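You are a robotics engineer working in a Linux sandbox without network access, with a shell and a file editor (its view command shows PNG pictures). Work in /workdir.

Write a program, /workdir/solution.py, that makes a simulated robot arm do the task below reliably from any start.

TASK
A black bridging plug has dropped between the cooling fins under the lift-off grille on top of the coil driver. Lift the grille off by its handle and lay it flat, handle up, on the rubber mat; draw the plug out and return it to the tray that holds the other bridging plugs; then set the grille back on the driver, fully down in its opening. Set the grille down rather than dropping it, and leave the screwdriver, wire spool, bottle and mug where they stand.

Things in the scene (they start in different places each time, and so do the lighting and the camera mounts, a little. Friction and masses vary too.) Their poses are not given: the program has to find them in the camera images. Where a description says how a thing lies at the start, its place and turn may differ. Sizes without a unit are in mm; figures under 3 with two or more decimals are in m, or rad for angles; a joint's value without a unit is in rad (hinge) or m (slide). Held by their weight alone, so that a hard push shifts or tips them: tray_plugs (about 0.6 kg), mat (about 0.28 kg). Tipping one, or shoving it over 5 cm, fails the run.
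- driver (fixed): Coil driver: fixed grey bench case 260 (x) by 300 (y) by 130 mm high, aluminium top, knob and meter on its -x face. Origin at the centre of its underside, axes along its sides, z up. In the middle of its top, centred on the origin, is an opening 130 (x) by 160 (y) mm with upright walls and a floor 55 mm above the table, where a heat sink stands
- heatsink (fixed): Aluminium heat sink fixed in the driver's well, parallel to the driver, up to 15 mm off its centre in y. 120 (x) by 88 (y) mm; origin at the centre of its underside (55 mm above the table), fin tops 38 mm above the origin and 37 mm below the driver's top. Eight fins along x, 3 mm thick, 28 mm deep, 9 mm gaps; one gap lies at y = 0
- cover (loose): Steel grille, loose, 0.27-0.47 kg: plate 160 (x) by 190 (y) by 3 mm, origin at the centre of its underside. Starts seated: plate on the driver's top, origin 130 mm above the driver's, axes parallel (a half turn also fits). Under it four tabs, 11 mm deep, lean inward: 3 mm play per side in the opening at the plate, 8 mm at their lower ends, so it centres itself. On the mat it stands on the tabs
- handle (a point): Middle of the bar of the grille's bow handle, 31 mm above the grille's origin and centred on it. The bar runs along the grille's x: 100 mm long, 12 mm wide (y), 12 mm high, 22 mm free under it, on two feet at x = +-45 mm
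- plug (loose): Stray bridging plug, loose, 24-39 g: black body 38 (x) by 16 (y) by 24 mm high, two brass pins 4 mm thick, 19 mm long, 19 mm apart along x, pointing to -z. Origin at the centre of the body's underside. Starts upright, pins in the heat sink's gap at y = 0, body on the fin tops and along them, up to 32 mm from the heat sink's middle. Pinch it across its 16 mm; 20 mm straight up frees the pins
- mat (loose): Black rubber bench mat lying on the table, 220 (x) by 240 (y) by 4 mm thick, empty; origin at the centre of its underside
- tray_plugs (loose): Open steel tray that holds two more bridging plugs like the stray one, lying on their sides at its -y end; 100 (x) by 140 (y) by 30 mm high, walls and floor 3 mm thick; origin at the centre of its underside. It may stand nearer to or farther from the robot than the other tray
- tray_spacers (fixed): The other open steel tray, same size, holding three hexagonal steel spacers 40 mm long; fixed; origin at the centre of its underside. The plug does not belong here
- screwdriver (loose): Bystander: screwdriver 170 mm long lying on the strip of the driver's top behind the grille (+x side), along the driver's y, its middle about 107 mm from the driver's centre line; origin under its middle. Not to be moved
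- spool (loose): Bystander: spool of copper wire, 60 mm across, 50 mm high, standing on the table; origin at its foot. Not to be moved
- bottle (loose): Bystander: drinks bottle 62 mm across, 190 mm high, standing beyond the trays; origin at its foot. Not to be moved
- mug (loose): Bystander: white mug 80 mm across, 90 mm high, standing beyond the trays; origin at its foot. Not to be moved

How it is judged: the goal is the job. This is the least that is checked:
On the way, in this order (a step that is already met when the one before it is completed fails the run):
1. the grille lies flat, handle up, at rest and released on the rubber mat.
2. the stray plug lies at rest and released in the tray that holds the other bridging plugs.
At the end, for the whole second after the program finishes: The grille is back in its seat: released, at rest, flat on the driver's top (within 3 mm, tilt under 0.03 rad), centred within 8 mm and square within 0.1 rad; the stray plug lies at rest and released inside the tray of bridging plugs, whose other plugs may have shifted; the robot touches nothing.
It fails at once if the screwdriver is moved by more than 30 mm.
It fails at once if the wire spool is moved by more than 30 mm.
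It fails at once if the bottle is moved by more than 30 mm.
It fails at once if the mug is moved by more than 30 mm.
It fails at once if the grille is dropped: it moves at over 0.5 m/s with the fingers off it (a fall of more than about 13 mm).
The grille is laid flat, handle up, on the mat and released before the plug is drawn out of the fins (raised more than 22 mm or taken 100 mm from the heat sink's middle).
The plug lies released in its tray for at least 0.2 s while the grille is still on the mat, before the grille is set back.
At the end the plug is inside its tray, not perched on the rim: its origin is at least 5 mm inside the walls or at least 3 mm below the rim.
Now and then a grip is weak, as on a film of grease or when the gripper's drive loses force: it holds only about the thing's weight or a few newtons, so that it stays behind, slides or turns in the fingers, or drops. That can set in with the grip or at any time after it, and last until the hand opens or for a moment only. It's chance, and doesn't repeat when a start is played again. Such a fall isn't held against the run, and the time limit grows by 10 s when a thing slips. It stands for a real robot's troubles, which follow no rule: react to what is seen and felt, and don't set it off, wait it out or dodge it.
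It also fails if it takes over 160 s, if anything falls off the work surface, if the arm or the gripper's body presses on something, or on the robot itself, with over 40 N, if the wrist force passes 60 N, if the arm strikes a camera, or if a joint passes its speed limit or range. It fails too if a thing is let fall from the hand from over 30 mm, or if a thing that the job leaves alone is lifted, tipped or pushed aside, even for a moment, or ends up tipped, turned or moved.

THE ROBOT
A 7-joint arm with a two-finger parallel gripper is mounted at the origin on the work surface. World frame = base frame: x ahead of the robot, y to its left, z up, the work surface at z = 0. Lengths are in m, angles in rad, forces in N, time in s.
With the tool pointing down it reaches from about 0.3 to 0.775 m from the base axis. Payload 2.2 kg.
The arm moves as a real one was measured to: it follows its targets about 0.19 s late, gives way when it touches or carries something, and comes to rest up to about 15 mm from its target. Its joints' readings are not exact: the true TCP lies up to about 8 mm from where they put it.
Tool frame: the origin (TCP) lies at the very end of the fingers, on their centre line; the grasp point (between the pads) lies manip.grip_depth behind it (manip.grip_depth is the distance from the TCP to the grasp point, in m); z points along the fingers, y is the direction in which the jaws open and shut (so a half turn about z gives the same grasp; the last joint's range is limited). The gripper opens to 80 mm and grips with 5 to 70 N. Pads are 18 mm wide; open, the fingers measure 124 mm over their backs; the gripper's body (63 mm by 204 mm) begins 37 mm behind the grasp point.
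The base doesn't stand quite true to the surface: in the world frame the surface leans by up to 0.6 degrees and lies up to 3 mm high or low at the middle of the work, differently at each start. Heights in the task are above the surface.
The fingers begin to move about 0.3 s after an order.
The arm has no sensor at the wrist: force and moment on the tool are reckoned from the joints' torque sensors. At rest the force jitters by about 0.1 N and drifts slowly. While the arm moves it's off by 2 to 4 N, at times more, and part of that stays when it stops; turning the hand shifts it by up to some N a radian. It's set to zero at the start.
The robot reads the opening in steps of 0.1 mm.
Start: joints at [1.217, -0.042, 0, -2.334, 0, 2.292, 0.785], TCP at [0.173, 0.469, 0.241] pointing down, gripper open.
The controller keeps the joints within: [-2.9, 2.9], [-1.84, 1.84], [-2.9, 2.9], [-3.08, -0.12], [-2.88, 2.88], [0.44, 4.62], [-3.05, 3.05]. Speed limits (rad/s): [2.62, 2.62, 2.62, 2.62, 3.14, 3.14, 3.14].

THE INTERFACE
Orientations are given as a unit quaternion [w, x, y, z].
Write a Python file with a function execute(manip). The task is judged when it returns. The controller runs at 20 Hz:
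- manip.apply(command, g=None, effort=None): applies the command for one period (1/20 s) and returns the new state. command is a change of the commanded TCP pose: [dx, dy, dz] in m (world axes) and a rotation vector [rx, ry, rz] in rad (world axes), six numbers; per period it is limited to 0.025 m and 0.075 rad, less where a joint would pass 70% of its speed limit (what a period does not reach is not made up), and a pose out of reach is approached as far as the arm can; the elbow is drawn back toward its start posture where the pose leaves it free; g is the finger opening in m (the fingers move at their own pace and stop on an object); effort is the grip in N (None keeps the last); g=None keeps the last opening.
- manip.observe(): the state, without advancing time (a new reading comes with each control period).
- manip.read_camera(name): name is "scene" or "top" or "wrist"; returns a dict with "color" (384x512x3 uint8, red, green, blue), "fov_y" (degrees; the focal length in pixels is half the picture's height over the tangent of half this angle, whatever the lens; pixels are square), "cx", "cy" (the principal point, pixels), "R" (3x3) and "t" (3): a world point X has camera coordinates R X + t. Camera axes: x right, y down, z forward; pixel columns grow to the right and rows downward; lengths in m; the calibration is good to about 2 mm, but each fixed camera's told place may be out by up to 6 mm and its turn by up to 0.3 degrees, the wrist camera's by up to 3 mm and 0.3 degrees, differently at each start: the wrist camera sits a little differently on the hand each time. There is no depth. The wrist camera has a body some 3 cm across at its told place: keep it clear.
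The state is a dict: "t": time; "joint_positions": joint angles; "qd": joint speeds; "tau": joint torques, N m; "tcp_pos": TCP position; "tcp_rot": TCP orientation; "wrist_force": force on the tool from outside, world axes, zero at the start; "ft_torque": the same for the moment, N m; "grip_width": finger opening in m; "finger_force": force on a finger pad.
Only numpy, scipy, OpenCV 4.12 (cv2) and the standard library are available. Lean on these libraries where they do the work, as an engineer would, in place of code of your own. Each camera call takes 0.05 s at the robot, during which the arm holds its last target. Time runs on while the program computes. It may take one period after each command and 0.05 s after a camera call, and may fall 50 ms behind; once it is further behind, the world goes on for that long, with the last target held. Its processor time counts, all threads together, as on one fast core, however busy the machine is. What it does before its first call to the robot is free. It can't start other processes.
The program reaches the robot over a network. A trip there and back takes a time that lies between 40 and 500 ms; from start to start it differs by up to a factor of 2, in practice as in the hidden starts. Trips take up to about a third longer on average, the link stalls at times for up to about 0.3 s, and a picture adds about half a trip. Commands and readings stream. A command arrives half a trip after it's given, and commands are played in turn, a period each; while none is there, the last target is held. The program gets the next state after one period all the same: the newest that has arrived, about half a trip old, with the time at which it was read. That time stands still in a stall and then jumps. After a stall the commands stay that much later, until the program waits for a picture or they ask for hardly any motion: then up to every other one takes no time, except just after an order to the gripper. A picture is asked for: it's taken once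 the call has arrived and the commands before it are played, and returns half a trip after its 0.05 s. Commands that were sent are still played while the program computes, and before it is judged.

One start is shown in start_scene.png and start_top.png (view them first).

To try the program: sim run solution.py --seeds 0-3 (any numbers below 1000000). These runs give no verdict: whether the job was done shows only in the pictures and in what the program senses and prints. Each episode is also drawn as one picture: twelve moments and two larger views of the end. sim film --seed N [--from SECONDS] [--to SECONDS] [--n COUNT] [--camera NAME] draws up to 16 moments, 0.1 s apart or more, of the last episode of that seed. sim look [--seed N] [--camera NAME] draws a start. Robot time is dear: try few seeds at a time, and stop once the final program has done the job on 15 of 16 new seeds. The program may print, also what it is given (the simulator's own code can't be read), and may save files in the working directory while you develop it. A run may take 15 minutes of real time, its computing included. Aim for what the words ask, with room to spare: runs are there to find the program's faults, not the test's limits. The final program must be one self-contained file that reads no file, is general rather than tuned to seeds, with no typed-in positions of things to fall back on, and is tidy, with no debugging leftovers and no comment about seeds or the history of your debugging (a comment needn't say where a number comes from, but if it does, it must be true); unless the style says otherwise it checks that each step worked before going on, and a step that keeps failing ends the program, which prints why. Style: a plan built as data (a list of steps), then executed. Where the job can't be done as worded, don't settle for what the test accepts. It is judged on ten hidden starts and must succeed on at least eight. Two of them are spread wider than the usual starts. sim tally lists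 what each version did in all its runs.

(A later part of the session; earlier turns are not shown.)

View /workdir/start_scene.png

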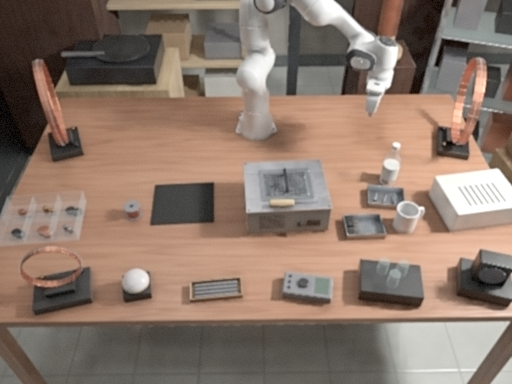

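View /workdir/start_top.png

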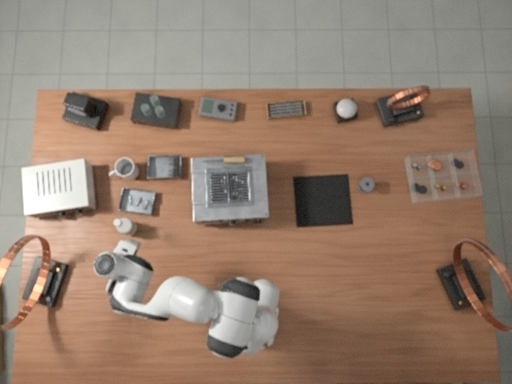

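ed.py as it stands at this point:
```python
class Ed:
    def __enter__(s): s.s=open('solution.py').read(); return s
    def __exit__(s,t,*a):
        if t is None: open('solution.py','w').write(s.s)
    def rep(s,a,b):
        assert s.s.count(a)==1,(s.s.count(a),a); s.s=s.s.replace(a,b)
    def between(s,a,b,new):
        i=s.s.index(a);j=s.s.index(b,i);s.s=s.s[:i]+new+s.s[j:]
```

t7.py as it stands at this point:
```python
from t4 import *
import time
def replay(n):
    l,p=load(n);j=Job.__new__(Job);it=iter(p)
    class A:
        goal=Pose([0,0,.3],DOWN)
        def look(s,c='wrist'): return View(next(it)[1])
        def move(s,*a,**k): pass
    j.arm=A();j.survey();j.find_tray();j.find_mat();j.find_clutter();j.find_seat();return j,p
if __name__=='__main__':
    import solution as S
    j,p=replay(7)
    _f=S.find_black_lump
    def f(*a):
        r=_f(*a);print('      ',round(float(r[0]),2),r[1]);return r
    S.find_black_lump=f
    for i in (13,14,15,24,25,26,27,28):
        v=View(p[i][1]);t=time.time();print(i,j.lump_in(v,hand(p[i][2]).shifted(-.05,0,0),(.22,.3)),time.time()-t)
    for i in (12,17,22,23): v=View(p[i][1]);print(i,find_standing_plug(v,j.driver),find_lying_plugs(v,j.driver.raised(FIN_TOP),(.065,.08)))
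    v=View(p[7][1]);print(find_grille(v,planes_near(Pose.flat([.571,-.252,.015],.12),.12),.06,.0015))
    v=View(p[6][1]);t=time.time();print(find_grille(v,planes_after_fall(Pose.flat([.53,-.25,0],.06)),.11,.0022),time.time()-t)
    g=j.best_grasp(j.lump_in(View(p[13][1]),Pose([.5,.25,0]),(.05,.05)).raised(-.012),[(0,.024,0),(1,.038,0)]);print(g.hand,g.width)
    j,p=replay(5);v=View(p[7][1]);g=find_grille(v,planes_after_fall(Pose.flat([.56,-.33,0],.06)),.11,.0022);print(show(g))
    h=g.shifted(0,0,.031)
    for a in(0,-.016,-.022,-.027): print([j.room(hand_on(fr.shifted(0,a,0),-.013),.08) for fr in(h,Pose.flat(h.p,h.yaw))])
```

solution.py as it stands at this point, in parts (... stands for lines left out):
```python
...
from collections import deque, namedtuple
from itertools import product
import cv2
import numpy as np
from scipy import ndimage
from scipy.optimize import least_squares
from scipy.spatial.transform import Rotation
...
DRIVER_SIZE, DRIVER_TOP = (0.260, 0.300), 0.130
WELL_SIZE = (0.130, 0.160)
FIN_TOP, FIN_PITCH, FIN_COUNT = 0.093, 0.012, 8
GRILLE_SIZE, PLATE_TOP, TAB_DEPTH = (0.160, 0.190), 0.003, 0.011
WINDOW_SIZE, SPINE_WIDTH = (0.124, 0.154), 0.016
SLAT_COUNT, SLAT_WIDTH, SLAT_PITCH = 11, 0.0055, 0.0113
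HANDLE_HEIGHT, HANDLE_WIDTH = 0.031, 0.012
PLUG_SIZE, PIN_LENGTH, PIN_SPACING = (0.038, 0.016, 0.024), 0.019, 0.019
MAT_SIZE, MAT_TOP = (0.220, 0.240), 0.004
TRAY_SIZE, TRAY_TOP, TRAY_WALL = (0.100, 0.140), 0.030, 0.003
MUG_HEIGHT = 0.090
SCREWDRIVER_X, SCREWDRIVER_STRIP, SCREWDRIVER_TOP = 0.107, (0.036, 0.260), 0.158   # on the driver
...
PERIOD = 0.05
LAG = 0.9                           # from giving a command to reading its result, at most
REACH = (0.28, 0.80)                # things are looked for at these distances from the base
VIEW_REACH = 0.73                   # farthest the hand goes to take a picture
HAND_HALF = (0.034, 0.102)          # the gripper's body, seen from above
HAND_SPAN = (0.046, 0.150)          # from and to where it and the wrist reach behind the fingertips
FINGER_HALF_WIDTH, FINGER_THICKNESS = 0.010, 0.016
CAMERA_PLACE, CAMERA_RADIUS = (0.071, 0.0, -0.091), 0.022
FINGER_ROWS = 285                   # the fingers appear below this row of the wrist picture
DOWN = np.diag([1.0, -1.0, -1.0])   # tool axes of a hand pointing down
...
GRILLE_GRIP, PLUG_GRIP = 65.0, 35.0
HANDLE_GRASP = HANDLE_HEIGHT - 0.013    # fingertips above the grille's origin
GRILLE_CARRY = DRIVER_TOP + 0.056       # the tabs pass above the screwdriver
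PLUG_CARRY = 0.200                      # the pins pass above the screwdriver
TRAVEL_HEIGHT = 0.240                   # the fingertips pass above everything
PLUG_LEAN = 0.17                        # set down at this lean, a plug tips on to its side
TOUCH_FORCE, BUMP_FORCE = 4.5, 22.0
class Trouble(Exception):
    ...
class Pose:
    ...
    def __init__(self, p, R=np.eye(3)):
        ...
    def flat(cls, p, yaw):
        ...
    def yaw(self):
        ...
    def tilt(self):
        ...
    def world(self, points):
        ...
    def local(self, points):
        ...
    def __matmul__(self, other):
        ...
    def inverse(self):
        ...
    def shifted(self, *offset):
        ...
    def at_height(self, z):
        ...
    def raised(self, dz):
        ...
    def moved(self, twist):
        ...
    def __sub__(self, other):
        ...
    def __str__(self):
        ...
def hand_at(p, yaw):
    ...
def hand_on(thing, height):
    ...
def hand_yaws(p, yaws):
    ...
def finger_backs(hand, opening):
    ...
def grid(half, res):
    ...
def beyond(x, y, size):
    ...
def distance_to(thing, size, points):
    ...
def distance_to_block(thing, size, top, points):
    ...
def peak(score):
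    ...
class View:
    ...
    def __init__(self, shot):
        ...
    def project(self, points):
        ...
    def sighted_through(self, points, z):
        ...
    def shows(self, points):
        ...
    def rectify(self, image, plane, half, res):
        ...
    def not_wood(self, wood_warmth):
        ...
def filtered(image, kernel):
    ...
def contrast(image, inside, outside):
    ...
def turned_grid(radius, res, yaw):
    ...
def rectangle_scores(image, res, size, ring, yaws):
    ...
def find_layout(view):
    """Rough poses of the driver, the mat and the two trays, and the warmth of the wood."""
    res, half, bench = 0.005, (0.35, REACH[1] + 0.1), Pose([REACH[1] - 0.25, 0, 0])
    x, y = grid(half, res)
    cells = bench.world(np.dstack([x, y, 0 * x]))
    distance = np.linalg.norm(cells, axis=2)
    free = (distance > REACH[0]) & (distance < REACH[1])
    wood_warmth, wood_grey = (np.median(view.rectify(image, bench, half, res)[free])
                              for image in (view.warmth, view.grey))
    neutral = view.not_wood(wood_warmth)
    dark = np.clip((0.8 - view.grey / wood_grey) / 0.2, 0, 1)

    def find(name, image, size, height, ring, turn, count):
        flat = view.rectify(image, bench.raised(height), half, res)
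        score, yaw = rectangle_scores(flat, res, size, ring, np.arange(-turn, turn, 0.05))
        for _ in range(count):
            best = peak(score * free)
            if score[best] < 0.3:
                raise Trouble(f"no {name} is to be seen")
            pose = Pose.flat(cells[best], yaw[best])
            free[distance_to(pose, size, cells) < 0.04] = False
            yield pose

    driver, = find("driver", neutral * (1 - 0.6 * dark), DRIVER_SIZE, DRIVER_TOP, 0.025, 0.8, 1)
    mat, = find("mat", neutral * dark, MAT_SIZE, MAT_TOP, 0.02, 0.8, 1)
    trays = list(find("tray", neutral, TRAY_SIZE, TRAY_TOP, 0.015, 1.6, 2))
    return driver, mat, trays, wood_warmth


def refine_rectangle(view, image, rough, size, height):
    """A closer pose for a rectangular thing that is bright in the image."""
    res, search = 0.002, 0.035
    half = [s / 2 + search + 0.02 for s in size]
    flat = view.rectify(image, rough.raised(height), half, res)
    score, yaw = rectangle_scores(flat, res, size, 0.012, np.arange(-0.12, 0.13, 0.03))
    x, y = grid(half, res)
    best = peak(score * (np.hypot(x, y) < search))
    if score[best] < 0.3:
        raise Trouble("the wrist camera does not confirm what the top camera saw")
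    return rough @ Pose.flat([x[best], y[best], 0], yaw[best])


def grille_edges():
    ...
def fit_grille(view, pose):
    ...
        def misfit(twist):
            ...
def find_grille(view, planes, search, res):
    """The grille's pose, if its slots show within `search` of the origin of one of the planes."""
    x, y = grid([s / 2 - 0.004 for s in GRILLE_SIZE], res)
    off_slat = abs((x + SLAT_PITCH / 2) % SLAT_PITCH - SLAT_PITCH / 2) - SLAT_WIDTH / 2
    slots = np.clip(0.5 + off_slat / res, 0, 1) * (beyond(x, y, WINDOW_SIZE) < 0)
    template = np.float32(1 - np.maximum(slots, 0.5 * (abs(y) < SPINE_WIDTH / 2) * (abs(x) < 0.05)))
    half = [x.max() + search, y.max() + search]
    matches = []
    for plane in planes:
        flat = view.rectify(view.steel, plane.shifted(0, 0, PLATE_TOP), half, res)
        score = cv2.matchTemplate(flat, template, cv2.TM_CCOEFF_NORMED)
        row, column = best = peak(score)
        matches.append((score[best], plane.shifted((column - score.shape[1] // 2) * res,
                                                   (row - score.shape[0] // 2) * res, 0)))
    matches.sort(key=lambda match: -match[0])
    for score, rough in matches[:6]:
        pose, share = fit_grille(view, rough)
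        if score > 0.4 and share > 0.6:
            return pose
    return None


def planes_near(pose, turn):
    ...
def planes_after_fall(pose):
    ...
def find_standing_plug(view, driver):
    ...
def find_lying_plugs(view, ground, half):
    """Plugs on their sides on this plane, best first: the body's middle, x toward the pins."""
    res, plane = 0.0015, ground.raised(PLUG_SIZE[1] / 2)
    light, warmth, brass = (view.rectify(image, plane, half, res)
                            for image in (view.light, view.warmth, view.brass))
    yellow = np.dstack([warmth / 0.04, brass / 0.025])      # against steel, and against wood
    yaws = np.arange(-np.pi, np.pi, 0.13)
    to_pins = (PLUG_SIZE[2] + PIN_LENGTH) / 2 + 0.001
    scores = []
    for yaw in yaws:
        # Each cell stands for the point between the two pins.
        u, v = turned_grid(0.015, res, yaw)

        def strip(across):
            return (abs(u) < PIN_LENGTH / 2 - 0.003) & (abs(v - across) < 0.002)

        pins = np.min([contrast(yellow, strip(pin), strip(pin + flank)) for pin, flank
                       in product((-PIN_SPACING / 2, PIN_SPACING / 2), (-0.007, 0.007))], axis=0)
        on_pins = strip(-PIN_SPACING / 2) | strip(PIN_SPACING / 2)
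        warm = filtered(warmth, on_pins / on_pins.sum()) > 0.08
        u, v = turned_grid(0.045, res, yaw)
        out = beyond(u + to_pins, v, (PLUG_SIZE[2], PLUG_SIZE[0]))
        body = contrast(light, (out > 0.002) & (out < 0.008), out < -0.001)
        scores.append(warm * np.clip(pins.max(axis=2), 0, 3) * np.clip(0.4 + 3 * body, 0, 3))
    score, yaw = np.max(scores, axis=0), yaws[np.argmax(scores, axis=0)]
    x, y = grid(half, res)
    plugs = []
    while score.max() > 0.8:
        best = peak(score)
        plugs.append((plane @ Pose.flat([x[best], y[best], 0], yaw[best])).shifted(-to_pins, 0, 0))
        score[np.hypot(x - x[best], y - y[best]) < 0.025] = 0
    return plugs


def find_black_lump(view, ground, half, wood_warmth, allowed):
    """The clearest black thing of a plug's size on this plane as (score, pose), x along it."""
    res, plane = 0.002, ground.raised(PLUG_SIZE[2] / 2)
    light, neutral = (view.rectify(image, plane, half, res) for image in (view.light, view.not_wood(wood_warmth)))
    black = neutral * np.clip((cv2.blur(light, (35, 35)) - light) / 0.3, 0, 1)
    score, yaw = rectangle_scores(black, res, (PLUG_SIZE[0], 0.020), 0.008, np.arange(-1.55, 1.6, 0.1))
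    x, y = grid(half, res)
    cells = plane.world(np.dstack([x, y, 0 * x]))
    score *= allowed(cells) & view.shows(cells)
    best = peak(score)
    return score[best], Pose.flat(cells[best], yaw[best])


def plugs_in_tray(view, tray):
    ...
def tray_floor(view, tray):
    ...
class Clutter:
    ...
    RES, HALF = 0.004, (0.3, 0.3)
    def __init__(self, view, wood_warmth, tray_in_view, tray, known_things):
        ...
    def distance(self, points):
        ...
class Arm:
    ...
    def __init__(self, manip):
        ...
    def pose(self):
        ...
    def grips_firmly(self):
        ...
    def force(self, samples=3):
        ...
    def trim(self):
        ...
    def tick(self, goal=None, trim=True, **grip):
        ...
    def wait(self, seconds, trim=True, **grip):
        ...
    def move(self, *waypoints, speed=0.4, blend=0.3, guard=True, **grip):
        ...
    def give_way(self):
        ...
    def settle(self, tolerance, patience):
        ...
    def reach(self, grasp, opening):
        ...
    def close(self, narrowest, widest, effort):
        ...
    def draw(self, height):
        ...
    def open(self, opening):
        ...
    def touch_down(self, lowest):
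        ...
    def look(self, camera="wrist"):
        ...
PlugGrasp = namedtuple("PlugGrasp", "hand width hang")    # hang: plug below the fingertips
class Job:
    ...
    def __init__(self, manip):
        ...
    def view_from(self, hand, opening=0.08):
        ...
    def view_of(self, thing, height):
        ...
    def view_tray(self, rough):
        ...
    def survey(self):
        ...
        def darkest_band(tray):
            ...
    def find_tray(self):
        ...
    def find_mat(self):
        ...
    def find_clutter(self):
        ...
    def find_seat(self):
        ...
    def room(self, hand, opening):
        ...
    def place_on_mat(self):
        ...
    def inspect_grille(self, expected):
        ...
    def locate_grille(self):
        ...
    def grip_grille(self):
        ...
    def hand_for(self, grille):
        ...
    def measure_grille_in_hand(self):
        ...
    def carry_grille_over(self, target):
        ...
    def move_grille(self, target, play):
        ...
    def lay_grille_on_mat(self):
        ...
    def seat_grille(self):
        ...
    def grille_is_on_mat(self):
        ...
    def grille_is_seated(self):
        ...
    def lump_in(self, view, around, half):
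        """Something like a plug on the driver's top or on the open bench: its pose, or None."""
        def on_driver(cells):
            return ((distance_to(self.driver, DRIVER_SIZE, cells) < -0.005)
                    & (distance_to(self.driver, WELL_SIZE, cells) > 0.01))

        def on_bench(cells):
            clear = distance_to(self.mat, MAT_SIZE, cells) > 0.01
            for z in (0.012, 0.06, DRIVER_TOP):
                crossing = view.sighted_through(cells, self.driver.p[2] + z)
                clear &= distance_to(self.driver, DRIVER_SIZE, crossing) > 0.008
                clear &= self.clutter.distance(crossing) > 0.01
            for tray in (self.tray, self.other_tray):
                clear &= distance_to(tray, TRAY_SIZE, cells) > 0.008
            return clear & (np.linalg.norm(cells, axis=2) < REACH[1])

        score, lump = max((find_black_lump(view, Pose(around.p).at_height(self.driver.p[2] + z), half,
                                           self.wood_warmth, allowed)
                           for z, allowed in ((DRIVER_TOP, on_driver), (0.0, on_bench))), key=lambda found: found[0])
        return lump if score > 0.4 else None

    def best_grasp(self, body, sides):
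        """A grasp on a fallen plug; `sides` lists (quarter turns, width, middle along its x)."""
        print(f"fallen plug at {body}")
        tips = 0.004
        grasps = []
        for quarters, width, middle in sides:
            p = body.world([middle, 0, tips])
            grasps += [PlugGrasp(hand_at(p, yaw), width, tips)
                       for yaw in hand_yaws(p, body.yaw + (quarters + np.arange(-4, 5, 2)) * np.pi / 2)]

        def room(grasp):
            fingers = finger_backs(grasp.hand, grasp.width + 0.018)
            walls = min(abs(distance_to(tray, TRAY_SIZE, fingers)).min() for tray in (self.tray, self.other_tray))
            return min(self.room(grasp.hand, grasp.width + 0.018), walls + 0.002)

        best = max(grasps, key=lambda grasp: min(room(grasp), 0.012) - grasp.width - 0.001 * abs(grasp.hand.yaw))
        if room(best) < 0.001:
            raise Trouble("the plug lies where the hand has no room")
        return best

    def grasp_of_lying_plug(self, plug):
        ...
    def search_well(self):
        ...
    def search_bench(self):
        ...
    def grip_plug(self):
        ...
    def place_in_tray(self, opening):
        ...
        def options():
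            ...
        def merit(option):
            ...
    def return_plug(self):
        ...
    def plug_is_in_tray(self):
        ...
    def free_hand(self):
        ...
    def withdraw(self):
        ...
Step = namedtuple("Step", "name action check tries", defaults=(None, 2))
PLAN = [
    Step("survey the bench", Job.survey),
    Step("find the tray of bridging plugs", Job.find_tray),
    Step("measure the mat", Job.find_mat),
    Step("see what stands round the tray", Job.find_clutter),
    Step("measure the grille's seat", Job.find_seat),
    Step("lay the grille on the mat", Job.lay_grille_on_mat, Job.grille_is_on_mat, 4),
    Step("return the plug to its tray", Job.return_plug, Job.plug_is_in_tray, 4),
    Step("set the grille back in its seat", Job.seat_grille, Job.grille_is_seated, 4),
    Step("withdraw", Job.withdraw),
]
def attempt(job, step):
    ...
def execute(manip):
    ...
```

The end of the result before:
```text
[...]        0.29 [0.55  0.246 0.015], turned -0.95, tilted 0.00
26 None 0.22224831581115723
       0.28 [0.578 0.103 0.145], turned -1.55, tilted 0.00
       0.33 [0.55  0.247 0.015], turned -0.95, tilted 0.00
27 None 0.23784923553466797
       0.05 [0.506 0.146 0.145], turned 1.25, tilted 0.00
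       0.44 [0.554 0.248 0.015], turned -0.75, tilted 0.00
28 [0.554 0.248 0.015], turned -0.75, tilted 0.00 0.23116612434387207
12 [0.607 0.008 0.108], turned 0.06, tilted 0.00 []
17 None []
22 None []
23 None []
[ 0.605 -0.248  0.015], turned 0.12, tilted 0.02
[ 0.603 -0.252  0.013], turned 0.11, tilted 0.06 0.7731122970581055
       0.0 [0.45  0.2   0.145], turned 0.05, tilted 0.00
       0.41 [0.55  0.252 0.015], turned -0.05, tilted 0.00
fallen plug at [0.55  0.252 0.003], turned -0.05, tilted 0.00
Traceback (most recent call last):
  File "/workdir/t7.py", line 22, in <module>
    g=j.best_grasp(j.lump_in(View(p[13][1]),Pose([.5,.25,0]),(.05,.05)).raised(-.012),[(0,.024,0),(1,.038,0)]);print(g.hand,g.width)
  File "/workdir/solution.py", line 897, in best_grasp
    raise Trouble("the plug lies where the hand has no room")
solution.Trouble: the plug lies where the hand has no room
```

```bash
cd /workdir; python3 - <<'E'
from ed import Ed
with Ed() as e:
    e.between("def find_black_lump","    score, yaw = rectangle_scores(black",'''def find_lump(view, image, ground, half, allowed):
    """The patch of a plug's size that is brightest in the image, as (score, pose), x along it."""
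    res, plane = 0.002, ground.raised(PLUG_SIZE[2] / 2)
    flat = view.rectify(image, plane, half, res)
''')
    e.rep("rectangle_scores(black, res","rectangle_scores(flat, res")
    e.between("        score, lump = max(","    def best_grasp",'''        dark = np.clip((cv2.blur(view.light, (71, 71)) - view.light) / 0.4, 0, 1)
        surfaces = [(DRIVER_TOP, dark, on_driver), (0.0, view.not_wood(self.wood_warmth), on_bench)]
        score, lump = max((find_lump(view, image, Pose(around.p).at_height(self.driver.p[2] + z), half, allowed)
                           for z, image, allowed in surfaces), key=lambda found: found[0])
        return lump if score > 0.42 else None

''')
    e.rep("""                    & (distance_to(self.driver, WELL_SIZE, cells) > 0.01))""","""                    & (distance_to(self.driver, WELL_SIZE, cells) > 0.005)
                    & (self.driver.local(cells)[..., 0] < SCREWDRIVER_X - SCREWDRIVER_STRIP[0] / 2))""")
E
sed -i 's/find_black_lump/find_lump/g; s/Pose(\[.5,.25,0\])/Pose([.55,.25,0])/' t7.py; python3 t7.py; wc solution.py
```

```text
driver at [0.627 0.009 0.003], turned 0.06, tilted 0.00
mat at [ 0.481 -0.314  0.003], turned 0.05, tilted 0.00
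tray at [0.46  0.31  0.003], turned 0.08, tilted 0.00
       0.09 [0.501 0.147 0.145], turned 1.35, tilted 0.00
       0.54 [0.553 0.249 0.015], turned -0.65, tilted 0.00
13 [0.553 0.249 0.015], turned -0.65, tilted 0.00 0.2303295135498047
       0.44 [0.586 0.093 0.145], turned -0.05, tilted 0.00
       0.49 [0.552 0.247 0.015], turned -0.75, tilted 0.00
14 [0.552 0.247 0.015], turned -0.75, tilted 0.00 0.23246264457702637
       0.12 [0.498 0.109 0.145], turned 1.45, tilted 0.00
       0.51 [0.554 0.247 0.015], turned -0.75, tilted 0.00
15 [0.554 0.247 0.015], turned -0.75, tilted 0.00 0.23691415786743164
       0.3 [0.548 0.15  0.145], turned 0.15, tilted 0.00
       0.31 [0.544 0.244 0.015], turned -0.65, tilted 0.00
24 None 0.23827743530273438
       0.33 [0.588 0.093 0.145], turned -0.35, tilted 0.00
       0.45 [0.548 0.245 0.015], turned -0.65, tilted 0.00
25 [0.548 0.245 0.015], turned -0.65, tilted 0.00 0.22113394737243652
       0.26 [0.578 0.092 0.145], turned 1.55, tilted 0.00
       0.43 [0.55  0.244 0.015], turned -0.85, tilted 0.00
26 [0.55  0.244 0.015], turned -0.85, tilted 0.00 0.23008942604064941
       0.24 [0.578 0.103 0.145], turned -1.45, tilted 0.00
       0.5 [0.55  0.247 0.015], turned -0.75, tilted 0.00
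27 [0.55  0.247 0.015], turned -0.75, tilted 0.00 0.23539328575134277
       0.12 [0.5   0.146 0.145], turned 1.35, tilted 0.00
       0.52 [0.554 0.248 0.015], turned -0.75, tilted 0.00
28 [0.554 0.248 0.015], turned -0.75, tilted 0.00 0.21864032745361328
12 [0.607 0.008 0.108], turned 0.06, tilted 0.00 []
17 None []
22 None []
23 None []
[ 0.605 -0.248  0.015], turned 0.12, tilted 0.02
[ 0.603 -0.252  0.013], turned 0.11, tilted 0.06 0.7170994281768799
       0.0 [0.5   0.2   0.145], turned -0.45, tilted 0.00
       0.53 [0.554 0.248 0.015], turned -0.75, tilted 0.00
fallen plug at [0.554 0.248 0.003], turned -0.75, tilted 0.00
 1082  5849 50833 solution.py
Traceback (most recent call last):
  File "/workdir/t7.py", line 22, in <module>
    g=j.best_grasp(j.lump_in(View(p[13][1]),Pose([.55,.25,0]),(.05,.05)).raised(-.012),[(0,.024,0),(1,.038,0)]);print(g.hand,g.width)
  File "/workdir/solution.py", line 898, in best_grasp
    raise Trouble("the plug lies where the hand has no room")
solution.Trouble: the plug lies where the hand has no room
```

```bash
cd /workdir; python3 - <<'E'
from ed import Ed
with Ed() as e:
    e.between("    flat = view.rectify(image, plane, half, res)\n    score, yaw = rectangle_scores(flat, res, (PLUG","    best = peak(score)\n    return score[best]",'''    x, y = grid(half, res)
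    cells = plane.world(np.dstack([x, y, 0 * x]))
    usable = allowed(cells) & view.shows(cells)
    flat = view.rectify(image, plane, half, res) * usable
    score, yaw = rectangle_scores(flat, res, (PLUG_SIZE[0], 0.020), 0.008, np.arange(-1.55, 1.6, 0.1))
''')
    e.between("        for quarters, width, middle in sides:","        def room(grasp)",'''        for (quarters, width, middle), askew in product(sides, (0, -0.25, 0.25, -0.5, 0.5)):
            p = body.world([middle, 0, tips])
            yaws = body.yaw + askew + (quarters + np.arange(-4, 5, 2)) * np.pi / 2
            # Jaws that come askew turn the plug as they close, and need to be wider.
            grasps += [PlugGrasp(hand_at(p, yaw), width + 0.025 * abs(askew), tips) for yaw in hand_yaws(p, yaws)]

''')
    e.rep("key=lambda grasp: min(room(grasp), 0.012) - grasp.width - 0.001 * abs(grasp.hand.yaw))","key=lambda grasp: min(room(grasp), 0.01) - 0.2 * grasp.width - 0.0003 * abs(grasp.hand.yaw))")
E
python3 t7.py | grep -v '^   .*0.145\]' ; python3 t7.py | grep '^   .*0.145\]' | awk '{printf "%s ",$1}'; cat solution.py
```

```text
driver at [0.627 0.009 0.003], turned 0.06, tilted 0.00
mat at [ 0.481 -0.314  0.003], turned 0.05, tilted 0.00
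tray at [0.46  0.31  0.003], turned 0.08, tilted 0.00
       0.54 [0.553 0.249 0.015], turned -0.65, tilted 0.00
13 [0.553 0.249 0.015], turned -0.65, tilted 0.00 0.2085411548614502
       0.49 [0.552 0.247 0.015], turned -0.75, tilted 0.00
14 [0.552 0.247 0.015], turned -0.75, tilted 0.00 0.22259020805358887
       0.51 [0.554 0.247 0.015], turned -0.75, tilted 0.00
15 [0.554 0.247 0.015], turned -0.75, tilted 0.00 0.2192392349243164
       0.28 [0.542 0.246 0.015], turned -0.85, tilted 0.00
24 None 0.2144932746887207
       0.45 [0.548 0.245 0.015], turned -0.65, tilted 0.00
25 [0.548 0.245 0.015], turned -0.65, tilted 0.00 0.2068946361541748
       0.43 [0.55  0.244 0.015], turned -0.85, tilted 0.00
26 [0.55  0.244 0.015], turned -0.85, tilted 0.00 0.21521496772766113
       0.5 [0.55  0.247 0.015], turned -0.75, tilted 0.00
27 [0.55  0.247 0.015], turned -0.75, tilted 0.00 0.2412548065185547
       0.52 [0.554 0.248 0.015], turned -0.75, tilted 0.00
28 [0.554 0.248 0.015], turned -0.75, tilted 0.00 0.2378678321838379
12 [0.607 0.008 0.108], turned 0.06, tilted 0.00 []
17 None []
22 None []
23 None []
[ 0.605 -0.248  0.015], turned 0.12, tilted 0.02
[ 0.603 -0.252  0.013], turned 0.11, tilted 0.06 0.7210261821746826
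       0.53 [0.554 0.248 0.015], turned -0.75, tilted 0.00
fallen plug at [0.554 0.248 0.003], turned -0.75, tilted 0.00
[0.554 0.248 0.007], turned -1.00, tilted 0.00 0.03025
driver at [ 0.616 -0.059  0.003], turned -0.14, tilted 0.00
mat at [ 0.56  -0.435  0.003], turned 0.16, tilted 0.00
tray at [0.6   0.405 0.003], turned 0.08, tilted 0.00
(array([ 0.5523, -0.2984,  0.0211]), array([-0.1885,  0.0371,  0.006 ]))
[np.float64(-0.01975234516685942), np.float64(-0.015354060422675259)]
[np.float64(-0.004225130450738496), np.float64(0.00046989791559159944)]
[np.float64(0.0015975750678068334), np.float64(0.006403882292441682)]
[np.float64(0.006449829666594603), np.float64(0.01134886927315007)]
0.01 0.37 0.1 0.14 0.13 0.15 0.06 0.03 0.0 """Take a stray bridging plug out from under the coil driver's grille.

The top camera gives the rough layout; whatever the hand touches is measured again with the
wrist camera. The job is the list PLAN at the end of the file: each step is an action and a
check, and is tried again from what is then seen until its check holds or its tries run out.
Lengths are in m, angles in rad, forces in N.
"""
from collections import deque, namedtuple
from itertools import product

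import cv2
import numpy as np
from scipy import ndimage
from scipy.optimize import least_squares
from scipy.spatial.transform import Rotation

cv2.setNumThreads(1)

# Shapes of the things, each in its own frame.
DRIVER_SIZE, DRIVER_TOP = (0.260, 0.300), 0.130
WELL_SIZE = (0.130, 0.160)
FIN_TOP, FIN_PITCH, FIN_COUNT = 0.093, 0.012, 8
GRILLE_SIZE, PLATE_TOP, TAB_DEPTH = (0.160, 0.190), 0.003, 0.011
WINDOW_SIZE, SPINE_WIDTH = (0.124, 0.154), 0.016
SLAT_COUNT, SLAT_WIDTH, SLAT_PITCH = 11, 0.0055, 0.0113
HANDLE_HEIGHT, HANDLE_WIDTH = 0.031, 0.012
PLUG_SIZE, PIN_LENGTH, PIN_SPACING = (0.038, 0.016, 0.024), 0.019, 0.019
MAT_SIZE, MAT_TOP = (0.220, 0.240), 0.004
TRAY_SIZE, TRAY_TOP, TRAY_WALL = (0.100, 0.140), 0.030, 0.003
MUG_HEIGHT = 0.090
SCREWDRIVER_X, SCREWDRIVER_STRIP, SCREWDRIVER_TOP = 0.107, (0.036, 0.260), 0.158   # on the driver

# The robot.
PERIOD = 0.05
LAG = 0.9                           # from giving a command to reading its result, at most
REACH = (0.28, 0.80)                # things are looked for at these distances from the base
VIEW_REACH = 0.73                   # farthest the hand goes to take a picture
HAND_HALF = (0.034, 0.102)          # the gripper's body, seen from above
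HAND_SPAN = (0.046, 0.150)          # from and to where it and the wrist reach behind the fingertips
FINGER_HALF_WIDTH, FINGER_THICKNESS = 0.010, 0.016
CAMERA_PLACE, CAMERA_RADIUS = (0.071, 0.0, -0.091), 0.022
FINGER_ROWS = 285                   # the fingers appear below this row of the wrist picture
DOWN = np.diag([1.0, -1.0, -1.0])   # tool axes of a hand pointing down

# How the job is done.
GRILLE_GRIP, PLUG_GRIP = 65.0, 35.0
HANDLE_GRASP = HANDLE_HEIGHT - 0.013    # fingertips above the grille's origin
GRILLE_CARRY = DRIVER_TOP + 0.056       # the tabs pass above the screwdriver
PLUG_CARRY = 0.200                      # the pins pass above the screwdriver
TRAVEL_HEIGHT = 0.240                   # the fingertips pass above everything
PLUG_LEAN = 0.17                        # set down at this lean, a plug tips on to its side
TOUCH_FORCE, BUMP_FORCE = 4.5, 22.0


class Trouble(Exception):
    """A try at a step went wrong."""


# ---------------------------------------------------------------- geometry

class Pose:
    """A rigid frame: origin p and axes R."""

    def __init__(self, p, R=np.eye(3)):
        self.p, self.R = np.array(p, float), np.array(R, float)

    @classmethod
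    def flat(cls, p, yaw):
        return cls(p, Rotation.from_euler("z", yaw).as_matrix())

    @property
    def yaw(self):
        return np.arctan2(self.R[1, 0], self.R[0, 0])

    @property
    def tilt(self):
        return np.arccos(min(1.0, abs(self.R[2, 2])))

    def world(self, points):
        return np.asarray(points, float) @ self.R.T + self.p

    def local(self, points):
        return (np.asarray(points, float) - self.p) @ self.R

    def __matmul__(self, other):
        return Pose(self.world(other.p), self.R @ other.R)

    def inverse(self):
        return Pose(-self.p @ self.R, self.R.T)

    def shifted(self, *offset):
        return Pose(self.world(offset), self.R)

    def at_height(self, z):
        return Pose([*self.p[:2], z], self.R)

    def raised(self, dz):
        return self.at_height(self.p[2] + dz)

    def moved(self, twist):
        """Displaced by a translation and a rotation vector, both in world axes."""
        return Pose(self.p + twist[:3], Rotation.from_rotvec(twist[3:]).as_matrix() @ self.R)

    def __sub__(self, other):
        return np.r_[self.p - other.p, Rotation.from_matrix(self.R @ other.R.T).as_rotvec()]

    def __str__(self):
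        return f"{np.round(self.p, 3)}, turned {self.yaw:.2f}, tilted {self.tilt:.2f}"


def hand_at(p, yaw):
    return Pose.flat(p, yaw) @ Pose([0, 0, 0], DOWN)


def hand_on(thing, height):
    """The hand coming down the thing's z axis, jaws along its y, tips at this height in it."""
    return thing @ Pose([0, 0, height], DOWN)


def hand_yaws(p, yaws):
    """Those of the yaws that the last joint allows for a hand at p."""
    bearing = np.arctan2(p[1], p[0])
    return [yaw for yaw in yaws if -1.8 < yaw - bearing < 2.0 and abs(yaw) < 2.7]


def finger_backs(hand, opening):
    return hand.world([[x * FINGER_HALF_WIDTH, y * (opening / 2 + FINGER_THICKNESS), 0]
                       for x, y in product((-1, 1), repeat=2)])


def grid(half, res):
    """x and y of the cells of a map centred on the origin; x runs along the columns."""
    return np.meshgrid(*[np.arange(-round(h / res), round(h / res) + 1) * res for h in half])


def beyond(x, y, size):
    """How far points lie outside a rectangle centred on the origin; negative inside."""
    dx, dy = abs(x) - size[0] / 2, abs(y) - size[1] / 2
    return np.hypot(np.maximum(dx, 0), np.maximum(dy, 0)) + np.minimum(np.maximum(dx, dy), 0)


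def distance_to(thing, size, points):
    local = thing.local(points)
    return beyond(local[..., 0], local[..., 1], size)


def distance_to_block(thing, size, top, points):
    """Like distance_to, for a block that ends at this height in the thing's frame."""
    aside, above = distance_to(thing, size, points), thing.local(points)[..., 2] - top
    return np.where(above > 0, np.hypot(np.maximum(aside, 0), above), aside)


def peak(score):
    return np.unravel_index(np.argmax(score), score.shape)


# ---------------------------------------------------------------- seeing

class View:
    """A picture with its camera's calibration."""

    def __init__(self, shot):
        rgb = np.asarray(shot["color"], np.float32)
        focal = rgb.shape[0] / 2 / np.tan(np.radians(shot["fov_y"]) / 2)
        self.K = np.array([[focal, 0, shot["cx"]], [0, focal, shot["cy"]], [0, 0, 1]])
        self.R = np.array(shot["R"], float)
        self.eye = -self.R.T @ np.array(shot["t"], float)
        red, green, blue = cv2.split(cv2.GaussianBlur(rgb, (0, 0), 0.7))
        self.grey = (red + green + blue) / 3
        self.light = np.log(self.grey + 15)             # contrast that is the same in shadow
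        self.steel = np.log(blue + 15)                  # likewise, with the wood made dark
        self.warmth = (red - blue) / (red + blue + 20)  # high on the wooden bench
        self.brass = (green - blue - 1.1 * abs(red - green)) / (self.grey + 20)

    def project(self, points):
        q = (np.asarray(points) - self.eye) @ (self.K @ self.R).T
        return q[..., :2] / q[..., 2:]

    def sighted_through(self, points, z):
        """Where the lines of sight to the points cross this height."""
        return self.eye + (points - self.eye) * (z - self.eye[2]) / (points[..., 2:] - self.eye[2])

    def shows(self, points):
        """Whether points are well inside the wrist picture and clear of the fingers."""
        u, v = np.moveaxis(self.project(points), -1, 0)
        return (u > 6) & (u < self.grey.shape[1] - 7) & (v > 6) & (v < FINGER_ROWS)

    def rectify(self, image, plane, half, res):
        """The image resampled on grid(half, res) in the plane's x and y."""
        n = [2 * round(h / res) + 1 for h in half]
        corner = plane.world([-(n[0] // 2) * res, -(n[1] // 2) * res, 0])
        H = self.K @ self.R @ np.c_[plane.R[:, :2] * res, corner - self.eye]
        return cv2.warpPerspective(image, H, n, flags=cv2.INTER_LINEAR | cv2.WARP_INVERSE_MAP,
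                                   borderMode=cv2.BORDER_REPLICATE)

    def not_wood(self, wood_warmth):
        return np.clip((0.7 - self.warmth / wood_warmth) / 0.3, 0, 1).astype(np.float32)


def filtered(image, kernel):
    return cv2.filter2D(image, -1, kernel.astype(np.float32), borderType=cv2.BORDER_REPLICATE)


def contrast(image, inside, outside):
    """Per cell: the image's mean under one mask less its mean under another."""
    return filtered(image, inside / inside.sum() - outside / outside.sum())


def turned_grid(radius, res, yaw):
    x, y = grid((radius, radius), res)
    return x * np.cos(yaw) + y * np.sin(yaw), y * np.cos(yaw) - x * np.sin(yaw)


def rectangle_scores(image, res, size, ring, yaws):
    """Per cell: how well a rectangle there stands out from a ring round it, and its best yaw."""
    scores = []
    for yaw in yaws:
        out = beyond(*turned_grid(np.hypot(*size) / 2 + ring, res, yaw), size)
        inside = np.clip(0.5 - out / res, 0, 1)
        edge = inside * (out > -ring)
        scores.append(contrast(image, inside / inside.sum() + edge / edge.sum(),
                               (1 - inside) * (out < ring)))
    return np.max(scores, axis=0), np.asarray(yaws)[np.argmax(scores, axis=0)]


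def find_layout(view):
    """Rough poses of the driver, the mat and the two trays, and the warmth of the wood."""
    res, half, bench = 0.005, (0.35, REACH[1] + 0.1), Pose([REACH[1] - 0.25, 0, 0])
    x, y = grid(half, res)
    cells = bench.world(np.dstack([x, y, 0 * x]))
    distance = np.linalg.norm(cells, axis=2)
    free = (distance > REACH[0]) & (distance < REACH[1])
    wood_warmth, wood_grey = (np.median(view.rectify(image, bench, half, res)[free])
                              for image in (view.warmth, view.grey))
    neutral = view.not_wood(wood_warmth)
    dark = np.clip((0.8 - view.grey / wood_grey) / 0.2, 0, 1)

    def find(name, image, size, height, ring, turn, count):
        flat = view.rectify(image, bench.raised(height), half, res)
        score, yaw = rectangle_scores(flat, res, size, ring, np.arange(-turn, turn, 0.05))
        for _ in range(count):
            best = peak(score * free)
            if score[best] < 0.3:
                raise Trouble(f"no {name} is to be seen")
            pose = Pose.flat(cells[best], yaw[best])
            free[distance_to(pose, size, cells) < 0.04] = False
            yield pose

    driver, = find("driver", neutral * (1 - 0.6 * dark), DRIVER_SIZE, DRIVER_TOP, 0.025, 0.8, 1)
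    mat, = find("mat", neutral * dark, MAT_SIZE, MAT_TOP, 0.02, 0.8, 1)
    trays = list(find("tray", neutral, TRAY_SIZE, TRAY_TOP, 0.015, 1.6, 2))
    return driver, mat, trays, wood_warmth


def refine_rectangle(view, image, rough, size, height):
    """A closer pose for a rectangular thing that is bright in the image."""
    res, search = 0.002, 0.035
    half = [s / 2 + search + 0.02 for s in size]
    flat = view.rectify(image, rough.raised(height), half, res)
    score, yaw = rectangle_scores(flat, res, size, 0.012, np.arange(-0.12, 0.13, 0.03))
    x, y = grid(half, res)
    best = peak(score * (np.hypot(x, y) < search))
    if score[best] < 0.3:
        raise Trouble("the wrist camera does not confirm what the top camera saw")
    return rough @ Pose.flat([x[best], y[best], 0], yaw[best])


def grille_edges():
    """Points on the grille's edges, and for each the direction from steel to gap."""
    points, normals = [], []
    slats = (np.arange(SLAT_COUNT) - SLAT_COUNT // 2) * SLAT_PITCH
    along = np.arange(0.022, WINDOW_SIZE[1] / 2 - 0.004, 0.01)
    for side in (-1, 1):
        for x, y in product(slats, np.r_[along, -along]):
            if side * x < slats[-1]:
                points.append([x + side * SLAT_WIDTH / 2, y, PLATE_TOP])
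                normals.append([side, 0, 0])
        for x, dx in product(slats[:-1] + SLAT_PITCH / 2, (-0.001, 0, 0.001)):
            points.append([x + dx, side * WINDOW_SIZE[1] / 2, 0.7 * PLATE_TOP])
            normals.append([0, -side, 0])
    return np.array(points), np.array(normals, float)


def fit_grille(view, pose):
    """Pull the grille's pose onto the edges in the picture; also the share of edges that fit."""
    edge_points, normals = grille_edges()
    share = 0.0
    for search in (0.004, 0.003, 0.002, 0.002):
        seen = view.shows(pose.world(edge_points))
        if seen.sum() < 80:
            return pose, 0.0
        points, outward = edge_points[seen], normals[seen]

        steps = np.linspace(-search, search, 33)
        probes = view.project(pose.world(points[:, None] + steps[:, None] * outward[:, None]))
        profile = cv2.remap(view.steel, probes.astype(np.float32), None, cv2.INTER_CUBIC)
        fall = -ndimage.gaussian_filter1d(np.exp(profile), 1.5, axis=1, order=1, mode="nearest")
        best = np.argmax(fall, axis=1)
        found = (best > 1) & (best < len(steps) - 2) & (np.ptp(profile, axis=1) > 0.15)
        if found.sum() < 40:
            return pose, 0.0
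        hits = probes[np.arange(len(best)), best][found]
        along = view.project(pose.world(points + 0.001 * np.cross(outward, [0, 0, 1]))) - probes[:, 16]
< truncated lines 340-814 >
... [handle] + [Pose.flat(handle.p, handle.yaw)] * int(handle.tilt < 0.35)
        for aside, frame in product((0, -0.008, 0.008, -0.016, 0.016, -0.022, 0.022, -0.027, 0.027), frames):
            grasp = hand_on(frame.shifted(0, aside, 0), HANDLE_GRASP - HANDLE_HEIGHT)
            opening = min(0.036 + 2 * abs(aside), 0.08)
            if self.room(grasp, opening) > 0.008:
                break
        else:
            raise Trouble("the grille lies where the hand has no room")
        self.grille_in_sight = False
        self.arm.reach(grasp, opening)
        self.arm.close(HANDLE_WIDTH - 0.003, HANDLE_WIDTH + 0.004, GRILLE_GRIP)
        x, _, z = self.arm.pose.local(handle.p)
        self.grille_in_hand = Pose([x, 0, z + HANDLE_HEIGHT], DOWN)
        self.arm.draw(0.018)

    def hand_for(self, grille):
        return grille @ self.grille_in_hand.inverse()

    def measure_grille_in_hand(self):
        """See how the grille hangs, since it may have slid or turned in the fingers."""
        self.arm.wait(0.25)
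        view = self.arm.look()
        hand, handle = self.arm.pose, Pose([0, 0, HANDLE_HEIGHT])
        for turn, slide in product((0, 0.07, -0.07, 0.15, -0.15, 0.25, -0.25), (0, 0.006, 0.012)):
            slip = Pose([0, 0, -slide], Rotation.from_euler("y", turn).as_matrix())
            grille, share = fit_grille(view, hand @ self.grille_in_hand @ handle @ slip @ handle.inverse())
            if share > 0.6:
                self.grille_in_hand = hand.inverse() @ grille
                return
        print("the grille's pose in the hand cannot be seen: going by the grasp")

    def carry_grille_over(self, target):
        """Raise it, and over the driver keep to the half away from the screwdriver."""
        arm, height = self.arm, self.driver.p[2] + GRILLE_CARRY
        grille = arm.goal @ self.grille_in_hand
        raised = grille.at_height(height + GRILLE_SIZE[1] / 2 * np.sin(grille.tilt))
        arm.move(self.hand_for(raised), speed=0.2)
        path = [target.at_height(height)]
        here, there = self.driver.local([grille.p, target.p])
        if max(here[0], there[0]) > 0.01 and abs(here[1] - there[1]) > 0.22:
            path.insert(0, self.driver.shifted(-0.015, np.sign(here[1] + there[1]) * 0.2, GRILLE_CARRY))
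        arm.move(*map(self.hand_for, path), speed=0.35, blend=0.6)

    def move_grille(self, target, play):
        """Set the grille down at the target, to within `play` of its height, and let go."""
        arm = self.arm
        if not arm.held:
            self.grip_grille()
        self.carry_grille_over(target)
        self.measure_grille_in_hand()
        stand = self.hand_for(target)
        arm.move(stand.at_height(arm.goal.p[2]), stand.raised(0.026), speed=0.2)
        arm.settle(0.003, 2.0)
        too_high = arm.touch_down(stand.p[2] - play).p[2] - stand.p[2]
        if too_high > play:
            raise Trouble(f"the grille comes to stand {1000 * too_high:.0f} mm too high")
        self.grille, self.grille_in_hand = target, None
        arm.open(0.05)

    def lay_grille_on_mat(self):
        self.move_grille(self.place_on_mat, 0.012)

    def seat_grille(self):
        self.move_grille(self.seat, 0.004)

    def grille_is_on_mat(self):
        self.locate_grille()
        corners = self.grille.world([[x * GRILLE_SIZE[0], y * GRILLE_SIZE[1], 0]
                                     for x, y in product((-0.5, 0.5), repeat=2)])
        return (self.grille.tilt < 0.07 and self.grille.p[2] < self.place_on_mat.p[2] + 0.02
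                and distance_to(self.mat, MAT_SIZE, corners).max() < 0)

    def grille_is_seated(self):
        self.locate_grille()
        off = self.grille - self.seat
        return (np.hypot(*off[:2]) < 0.007 and off[2] < 0.004
                and np.hypot(*off[3:5]) < 0.04 and abs(off[5]) < 0.07)

    # -- the plug

    def lump_in(self, view, around, half):
        """Something like a plug on the driver's top or on the open bench: its pose, or None."""
        def on_driver(cells):
            return ((distance_to(self.driver, DRIVER_SIZE, cells) < -0.005)
                    & (distance_to(self.driver, WELL_SIZE, cells) > 0.005)
                    & (self.driver.local(cells)[..., 0] < SCREWDRIVER_X - SCREWDRIVER_STRIP[0] / 2))

        def on_bench(cells):
            clear = distance_to(self.mat, MAT_SIZE, cells) > 0.01
            for z in (0.012, 0.06, DRIVER_TOP):
                crossing = view.sighted_through(cells, self.driver.p[2] + z)
                clear &= distance_to(self.driver, DRIVER_SIZE, crossing) > 0.008
                clear &= self.clutter.distance(crossing) > 0.01
            for tray in (self.tray, self.other_tray):
                clear &= distance_to(tray, TRAY_SIZE, cells) > 0.008
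            return clear & (np.linalg.norm(cells, axis=2) < REACH[1])

        dark = np.clip((cv2.blur(view.light, (71, 71)) - view.light) / 0.4, 0, 1)
        surfaces = [(DRIVER_TOP, dark, on_driver), (0.0, view.not_wood(self.wood_warmth), on_bench)]
        score, lump = max((find_lump(view, image, Pose(around.p).at_height(self.driver.p[2] + z), half, allowed)
                           for z, image, allowed in surfaces), key=lambda found: found[0])
        return lump if score > 0.42 else None

    def best_grasp(self, body, sides):
        """A grasp on a fallen plug; `sides` lists (quarter turns, width, middle along its x)."""
        print(f"fallen plug at {body}")
        tips = 0.004
        grasps = []
        for (quarters, width, middle), askew in product(sides, (0, -0.25, 0.25, -0.5, 0.5)):
            p = body.world([middle, 0, tips])
            yaws = body.yaw + askew + (quarters + np.arange(-4, 5, 2)) * np.pi / 2
            # Jaws that come askew turn the plug as they close, and need to be wider.
            grasps += [PlugGrasp(hand_at(p, yaw), width + 0.025 * abs(askew), tips) for yaw in hand_yaws(p, yaws)]

        def room(grasp):
            fingers = finger_backs(grasp.hand, grasp.width + 0.018)
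            walls = min(abs(distance_to(tray, TRAY_SIZE, fingers)).min() for tray in (self.tray, self.other_tray))
            return min(self.room(grasp.hand, grasp.width + 0.018), walls + 0.002)

        best = max(grasps, key=lambda grasp: min(room(grasp), 0.01) - 0.2 * grasp.width - 0.0003 * abs(grasp.hand.yaw))
        if room(best) < 0.001:
            raise Trouble("the plug lies where the hand has no room")
        return best

    def grasp_of_lying_plug(self, plug):
        """Across the body's length if there is room, else from the body's top to the pins' tips."""
        return self.best_grasp(plug.raised(-PLUG_SIZE[1] / 2),
                               [(0, PLUG_SIZE[0], 0), (1, PLUG_SIZE[2] + PIN_LENGTH, PIN_LENGTH / 2)])

    def search_well(self):
        view = self.view_from(hand_on(self.driver.shifted(-0.02, 0, 0), TRAVEL_HEIGHT + 0.01), 0.06)
        if self.plug_last_held is not None:
            lying = find_lying_plugs(view, self.driver.raised(FIN_TOP), [s / 2 for s in WELL_SIZE])
            if lying:
                return self.grasp_of_lying_plug(lying[0])
        plug = find_standing_plug(view, self.driver)
        if plug is None:
            return None
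        print(f"plug standing at {plug}")
        tips = PLUG_SIZE[2] / 2 - 0.004
        return PlugGrasp(hand_on(plug, tips - PLUG_SIZE[2] / 2), PLUG_SIZE[1], tips + PIN_LENGTH)

    def search_bench(self):
        """Look for the plug from where it was last held on toward the tray."""
        if self.plug_last_held is None:
            return None
        lost = self.plug_last_held.at_height(self.driver.p[2])
        for below in (Pose((lost.p + self.tray.p) / 2), lost, self.tray):
            view = self.view_of(below.shifted(0.03, 0, 0), 0.32)
            lump = self.lump_in(view, below, (0.22, 0.3))
            if lump is not None:
                view = self.view_from(hand_at([*lump.p[:2] - [0.03, 0], TRAVEL_HEIGHT], 0.0))
                lump = self.lump_in(view, lump, (0.05, 0.05))
            if lump is not None:
                ground = lump.raised(-PLUG_SIZE[2] / 2)
                lying = [plug for plug in find_lying_plugs(view, ground, (0.04, 0.04))
                         if np.linalg.norm(plug.p - lump.p) < 0.018]
                if lying:
                    return self.grasp_of_lying_plug(lying[0])
                # No pins beside it: it stands on its head or on an end.
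                return self.best_grasp(ground, [(0, PLUG_SIZE[2], 0), (1, PLUG_SIZE[0], 0)])
            for plug in plugs_in_tray(view, self.other_tray):
                return self.grasp_of_lying_plug(plug)
        return None

    def grip_plug(self):
        arm, lost = self.arm, self.plug_last_held
        if lost is None or distance_to(self.driver, WELL_SIZE, lost.p) < 0:
            grasp = self.search_well() or self.search_bench()
        else:
            grasp = self.search_bench() or self.search_well()
        if grasp is None:
            raise Trouble("the plug is not to be found")
        arm.move(grasp.hand.at_height(arm.goal.p[2]), g=grasp.width + 0.018)
        if grasp.hand.p[2] < FIN_TOP:       # it will go down beside other things
            arm.settle(0.006, 1.0)
        self.plug_last_held = grasp.hand
        arm.reach(grasp.hand, grasp.width + 0.018)
        arm.close(PLUG_SIZE[1] - 0.003, grasp.width + 0.008, PLUG_GRIP)
        self.plug_grasp = grasp._replace(width=arm.held, hang=grasp.hang + arm.pose.p[2] - grasp.hand.p[2])
        arm.draw(0.022)

    def place_in_tray(self, opening):
        """The hand that sets the plug on the tray's free end, turned so as to have room."""
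        grasp = self.plug_grasp
        upright = grasp.hang > PIN_LENGTH
        free_floor = self.tray.shifted(0, 0.021 * self.tray_free_end, 0)
        free_size = (TRAY_SIZE[0] - 2 * TRAY_WALL, 0.090)

        def options():
            yaws = hand_yaws(self.tray.p, np.arange(-2.7, 2.7, 0.15))
            for yaw, lean in product(yaws, (-PLUG_LEAN, PLUG_LEAN) if upright else (0.0,)):
                if abs(yaw - grasp.hand.yaw) < 2.8:
                    R = hand_at([0, 0, 0], yaw).R @ Rotation.from_euler("x", lean).as_matrix()
                    for x, y in product((-0.012, 0, 0.012), (-0.02, -0.01, 0, 0.01)):
                        p = free_floor.world([x, y * self.tray_free_end, TRAY_WALL + grasp.hang])
                        yield Pose(p, R), np.sign(lean)

        def merit(option):
            hand, fall = option
            plug = hand.world([[x, y * fall, 0] for x, y in product((-0.019, 0.019), (-0.006, 0.038))])
            crowding = distance_to(free_floor, free_size, np.vstack([plug, finger_backs(hand, opening)]))
            return (min(self.room(hand, opening), 0.03) - 0.4 * max(crowding.max(), -0.008)
                    - 0.002 * abs(hand.yaw))

        hand, _ = max(options(), key=merit)
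        print(f"{1000 * self.room(hand, opening):.0f} mm of room for the hand at the tray")
        if self.room(hand, opening) < 0.004:
            raise Trouble("there is no room for the hand at the tray")
        return hand

    def return_plug(self):
        arm = self.arm
        if not arm.held:
            self.grip_plug()
        opening = self.plug_grasp.width + 0.014
        place = self.place_in_tray(opening)
        height = self.driver.p[2] + PLUG_CARRY
        arm.move(arm.goal.at_height(height), speed=0.2)
        arm.move(place.at_height(height))
        arm.settle(0.008, 1.0)
        arm.move(place.raised(0.022), speed=0.2)
        arm.settle(0.004, 1.0)
        self.plug_last_held = arm.touch_down(place.p[2] - 0.012)
        self.plug_grasp = None
        arm.open(opening)
        arm.move(arm.goal.raised(0.025), speed=0.05)
        arm.move(arm.goal.at_height(TRAVEL_HEIGHT), speed=0.3)

    def plug_is_in_tray(self):
        """A third plug, or a dark patch of its size that was not there before, is in the tray."""
        if self.plug_last_held is None or distance_to(self.tray, TRAY_SIZE, self.plug_last_held.p) > 0.1:
            return False
        view, tray = self.view_tray(self.rough_tray)
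        darkened = ndimage.binary_opening(self.tray_before - tray_floor(view, tray) > 0.25, np.ones((8, 8)))
        return darkened.sum() > 250 or len(plugs_in_tray(view, tray)) > 2

    # -- after trouble, and at the end

    def free_hand(self):
        """Note where a thing was lost, open the empty fingers and back off along the tool's axis."""
        arm = self.arm
        if self.grille_in_hand is not None:
            lost = arm.last_held @ self.grille_in_hand
            over = [place for place in (self.seat, self.place_on_mat) if np.hypot(*(place - lost)[:2]) < 0.03]
            self.grille, self.grille_fell, self.grille_in_hand = (over + [lost])[0], not over, None
        if self.plug_grasp is not None:
            self.plug_last_held, self.plug_grasp = arm.last_held, None
        self.grille_in_sight = False
        arm.open(np.clip(arm.state["grip_width"] + 0.012, 0.034, 0.08))
        if arm.goal.p[2] < self.driver.p[2] + PLUG_CARRY - 0.01:
            arm.move(arm.goal.shifted(0, 0, -0.045), speed=0.15, guard=False)

    def withdraw(self):
        self.arm.move(self.arm.goal.at_height(max(self.arm.goal.p[2], TRAVEL_HEIGHT)))


Step = namedtuple("Step", "name action check tries", defaults=(None, 2))

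PLAN = [
    Step("survey the bench", Job.survey),
    Step("find the tray of bridging plugs", Job.find_tray),
    Step("measure the mat", Job.find_mat),
    Step("see what stands round the tray", Job.find_clutter),
    Step("measure the grille's seat", Job.find_seat),
    Step("lay the grille on the mat", Job.lay_grille_on_mat, Job.grille_is_on_mat, 4),
    Step("return the plug to its tray", Job.return_plug, Job.plug_is_in_tray, 4),
    Step("set the grille back in its seat", Job.seat_grille, Job.grille_is_seated, 4),
    Step("withdraw", Job.withdraw),
]


def attempt(job, step):
    """One try at a step: None if it has worked, else why not."""
    why = None
    try:
        step.action(job)
    except Trouble as trouble:
        why = str(trouble)
        if step.check is None or job.arm.held:
            return why
        job.free_hand()
    if step.check is None:
        return None
    # What slipped may have come to lie where it belongs, so the check has the last word.
    try:
        if not step.check(job):
            return why or "its check does not hold"
    except Trouble as trouble:
        return f"{why}, and {trouble}" if why else str(trouble)
    if why:
        print(f"{step.name}: {why}, but it lies where it belongs")
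    return None


def execute(manip):
    job = Job(manip)
    for step in PLAN:
        for _ in range(step.tries):
            why = attempt(job, step)
            print(f"{job.arm.state['t']:5.1f} s  {step.name}: {why or 'done'}")
            if why is None:
                break
        else:
            print(f"giving up: cannot {step.name}: {why}")
            return
```

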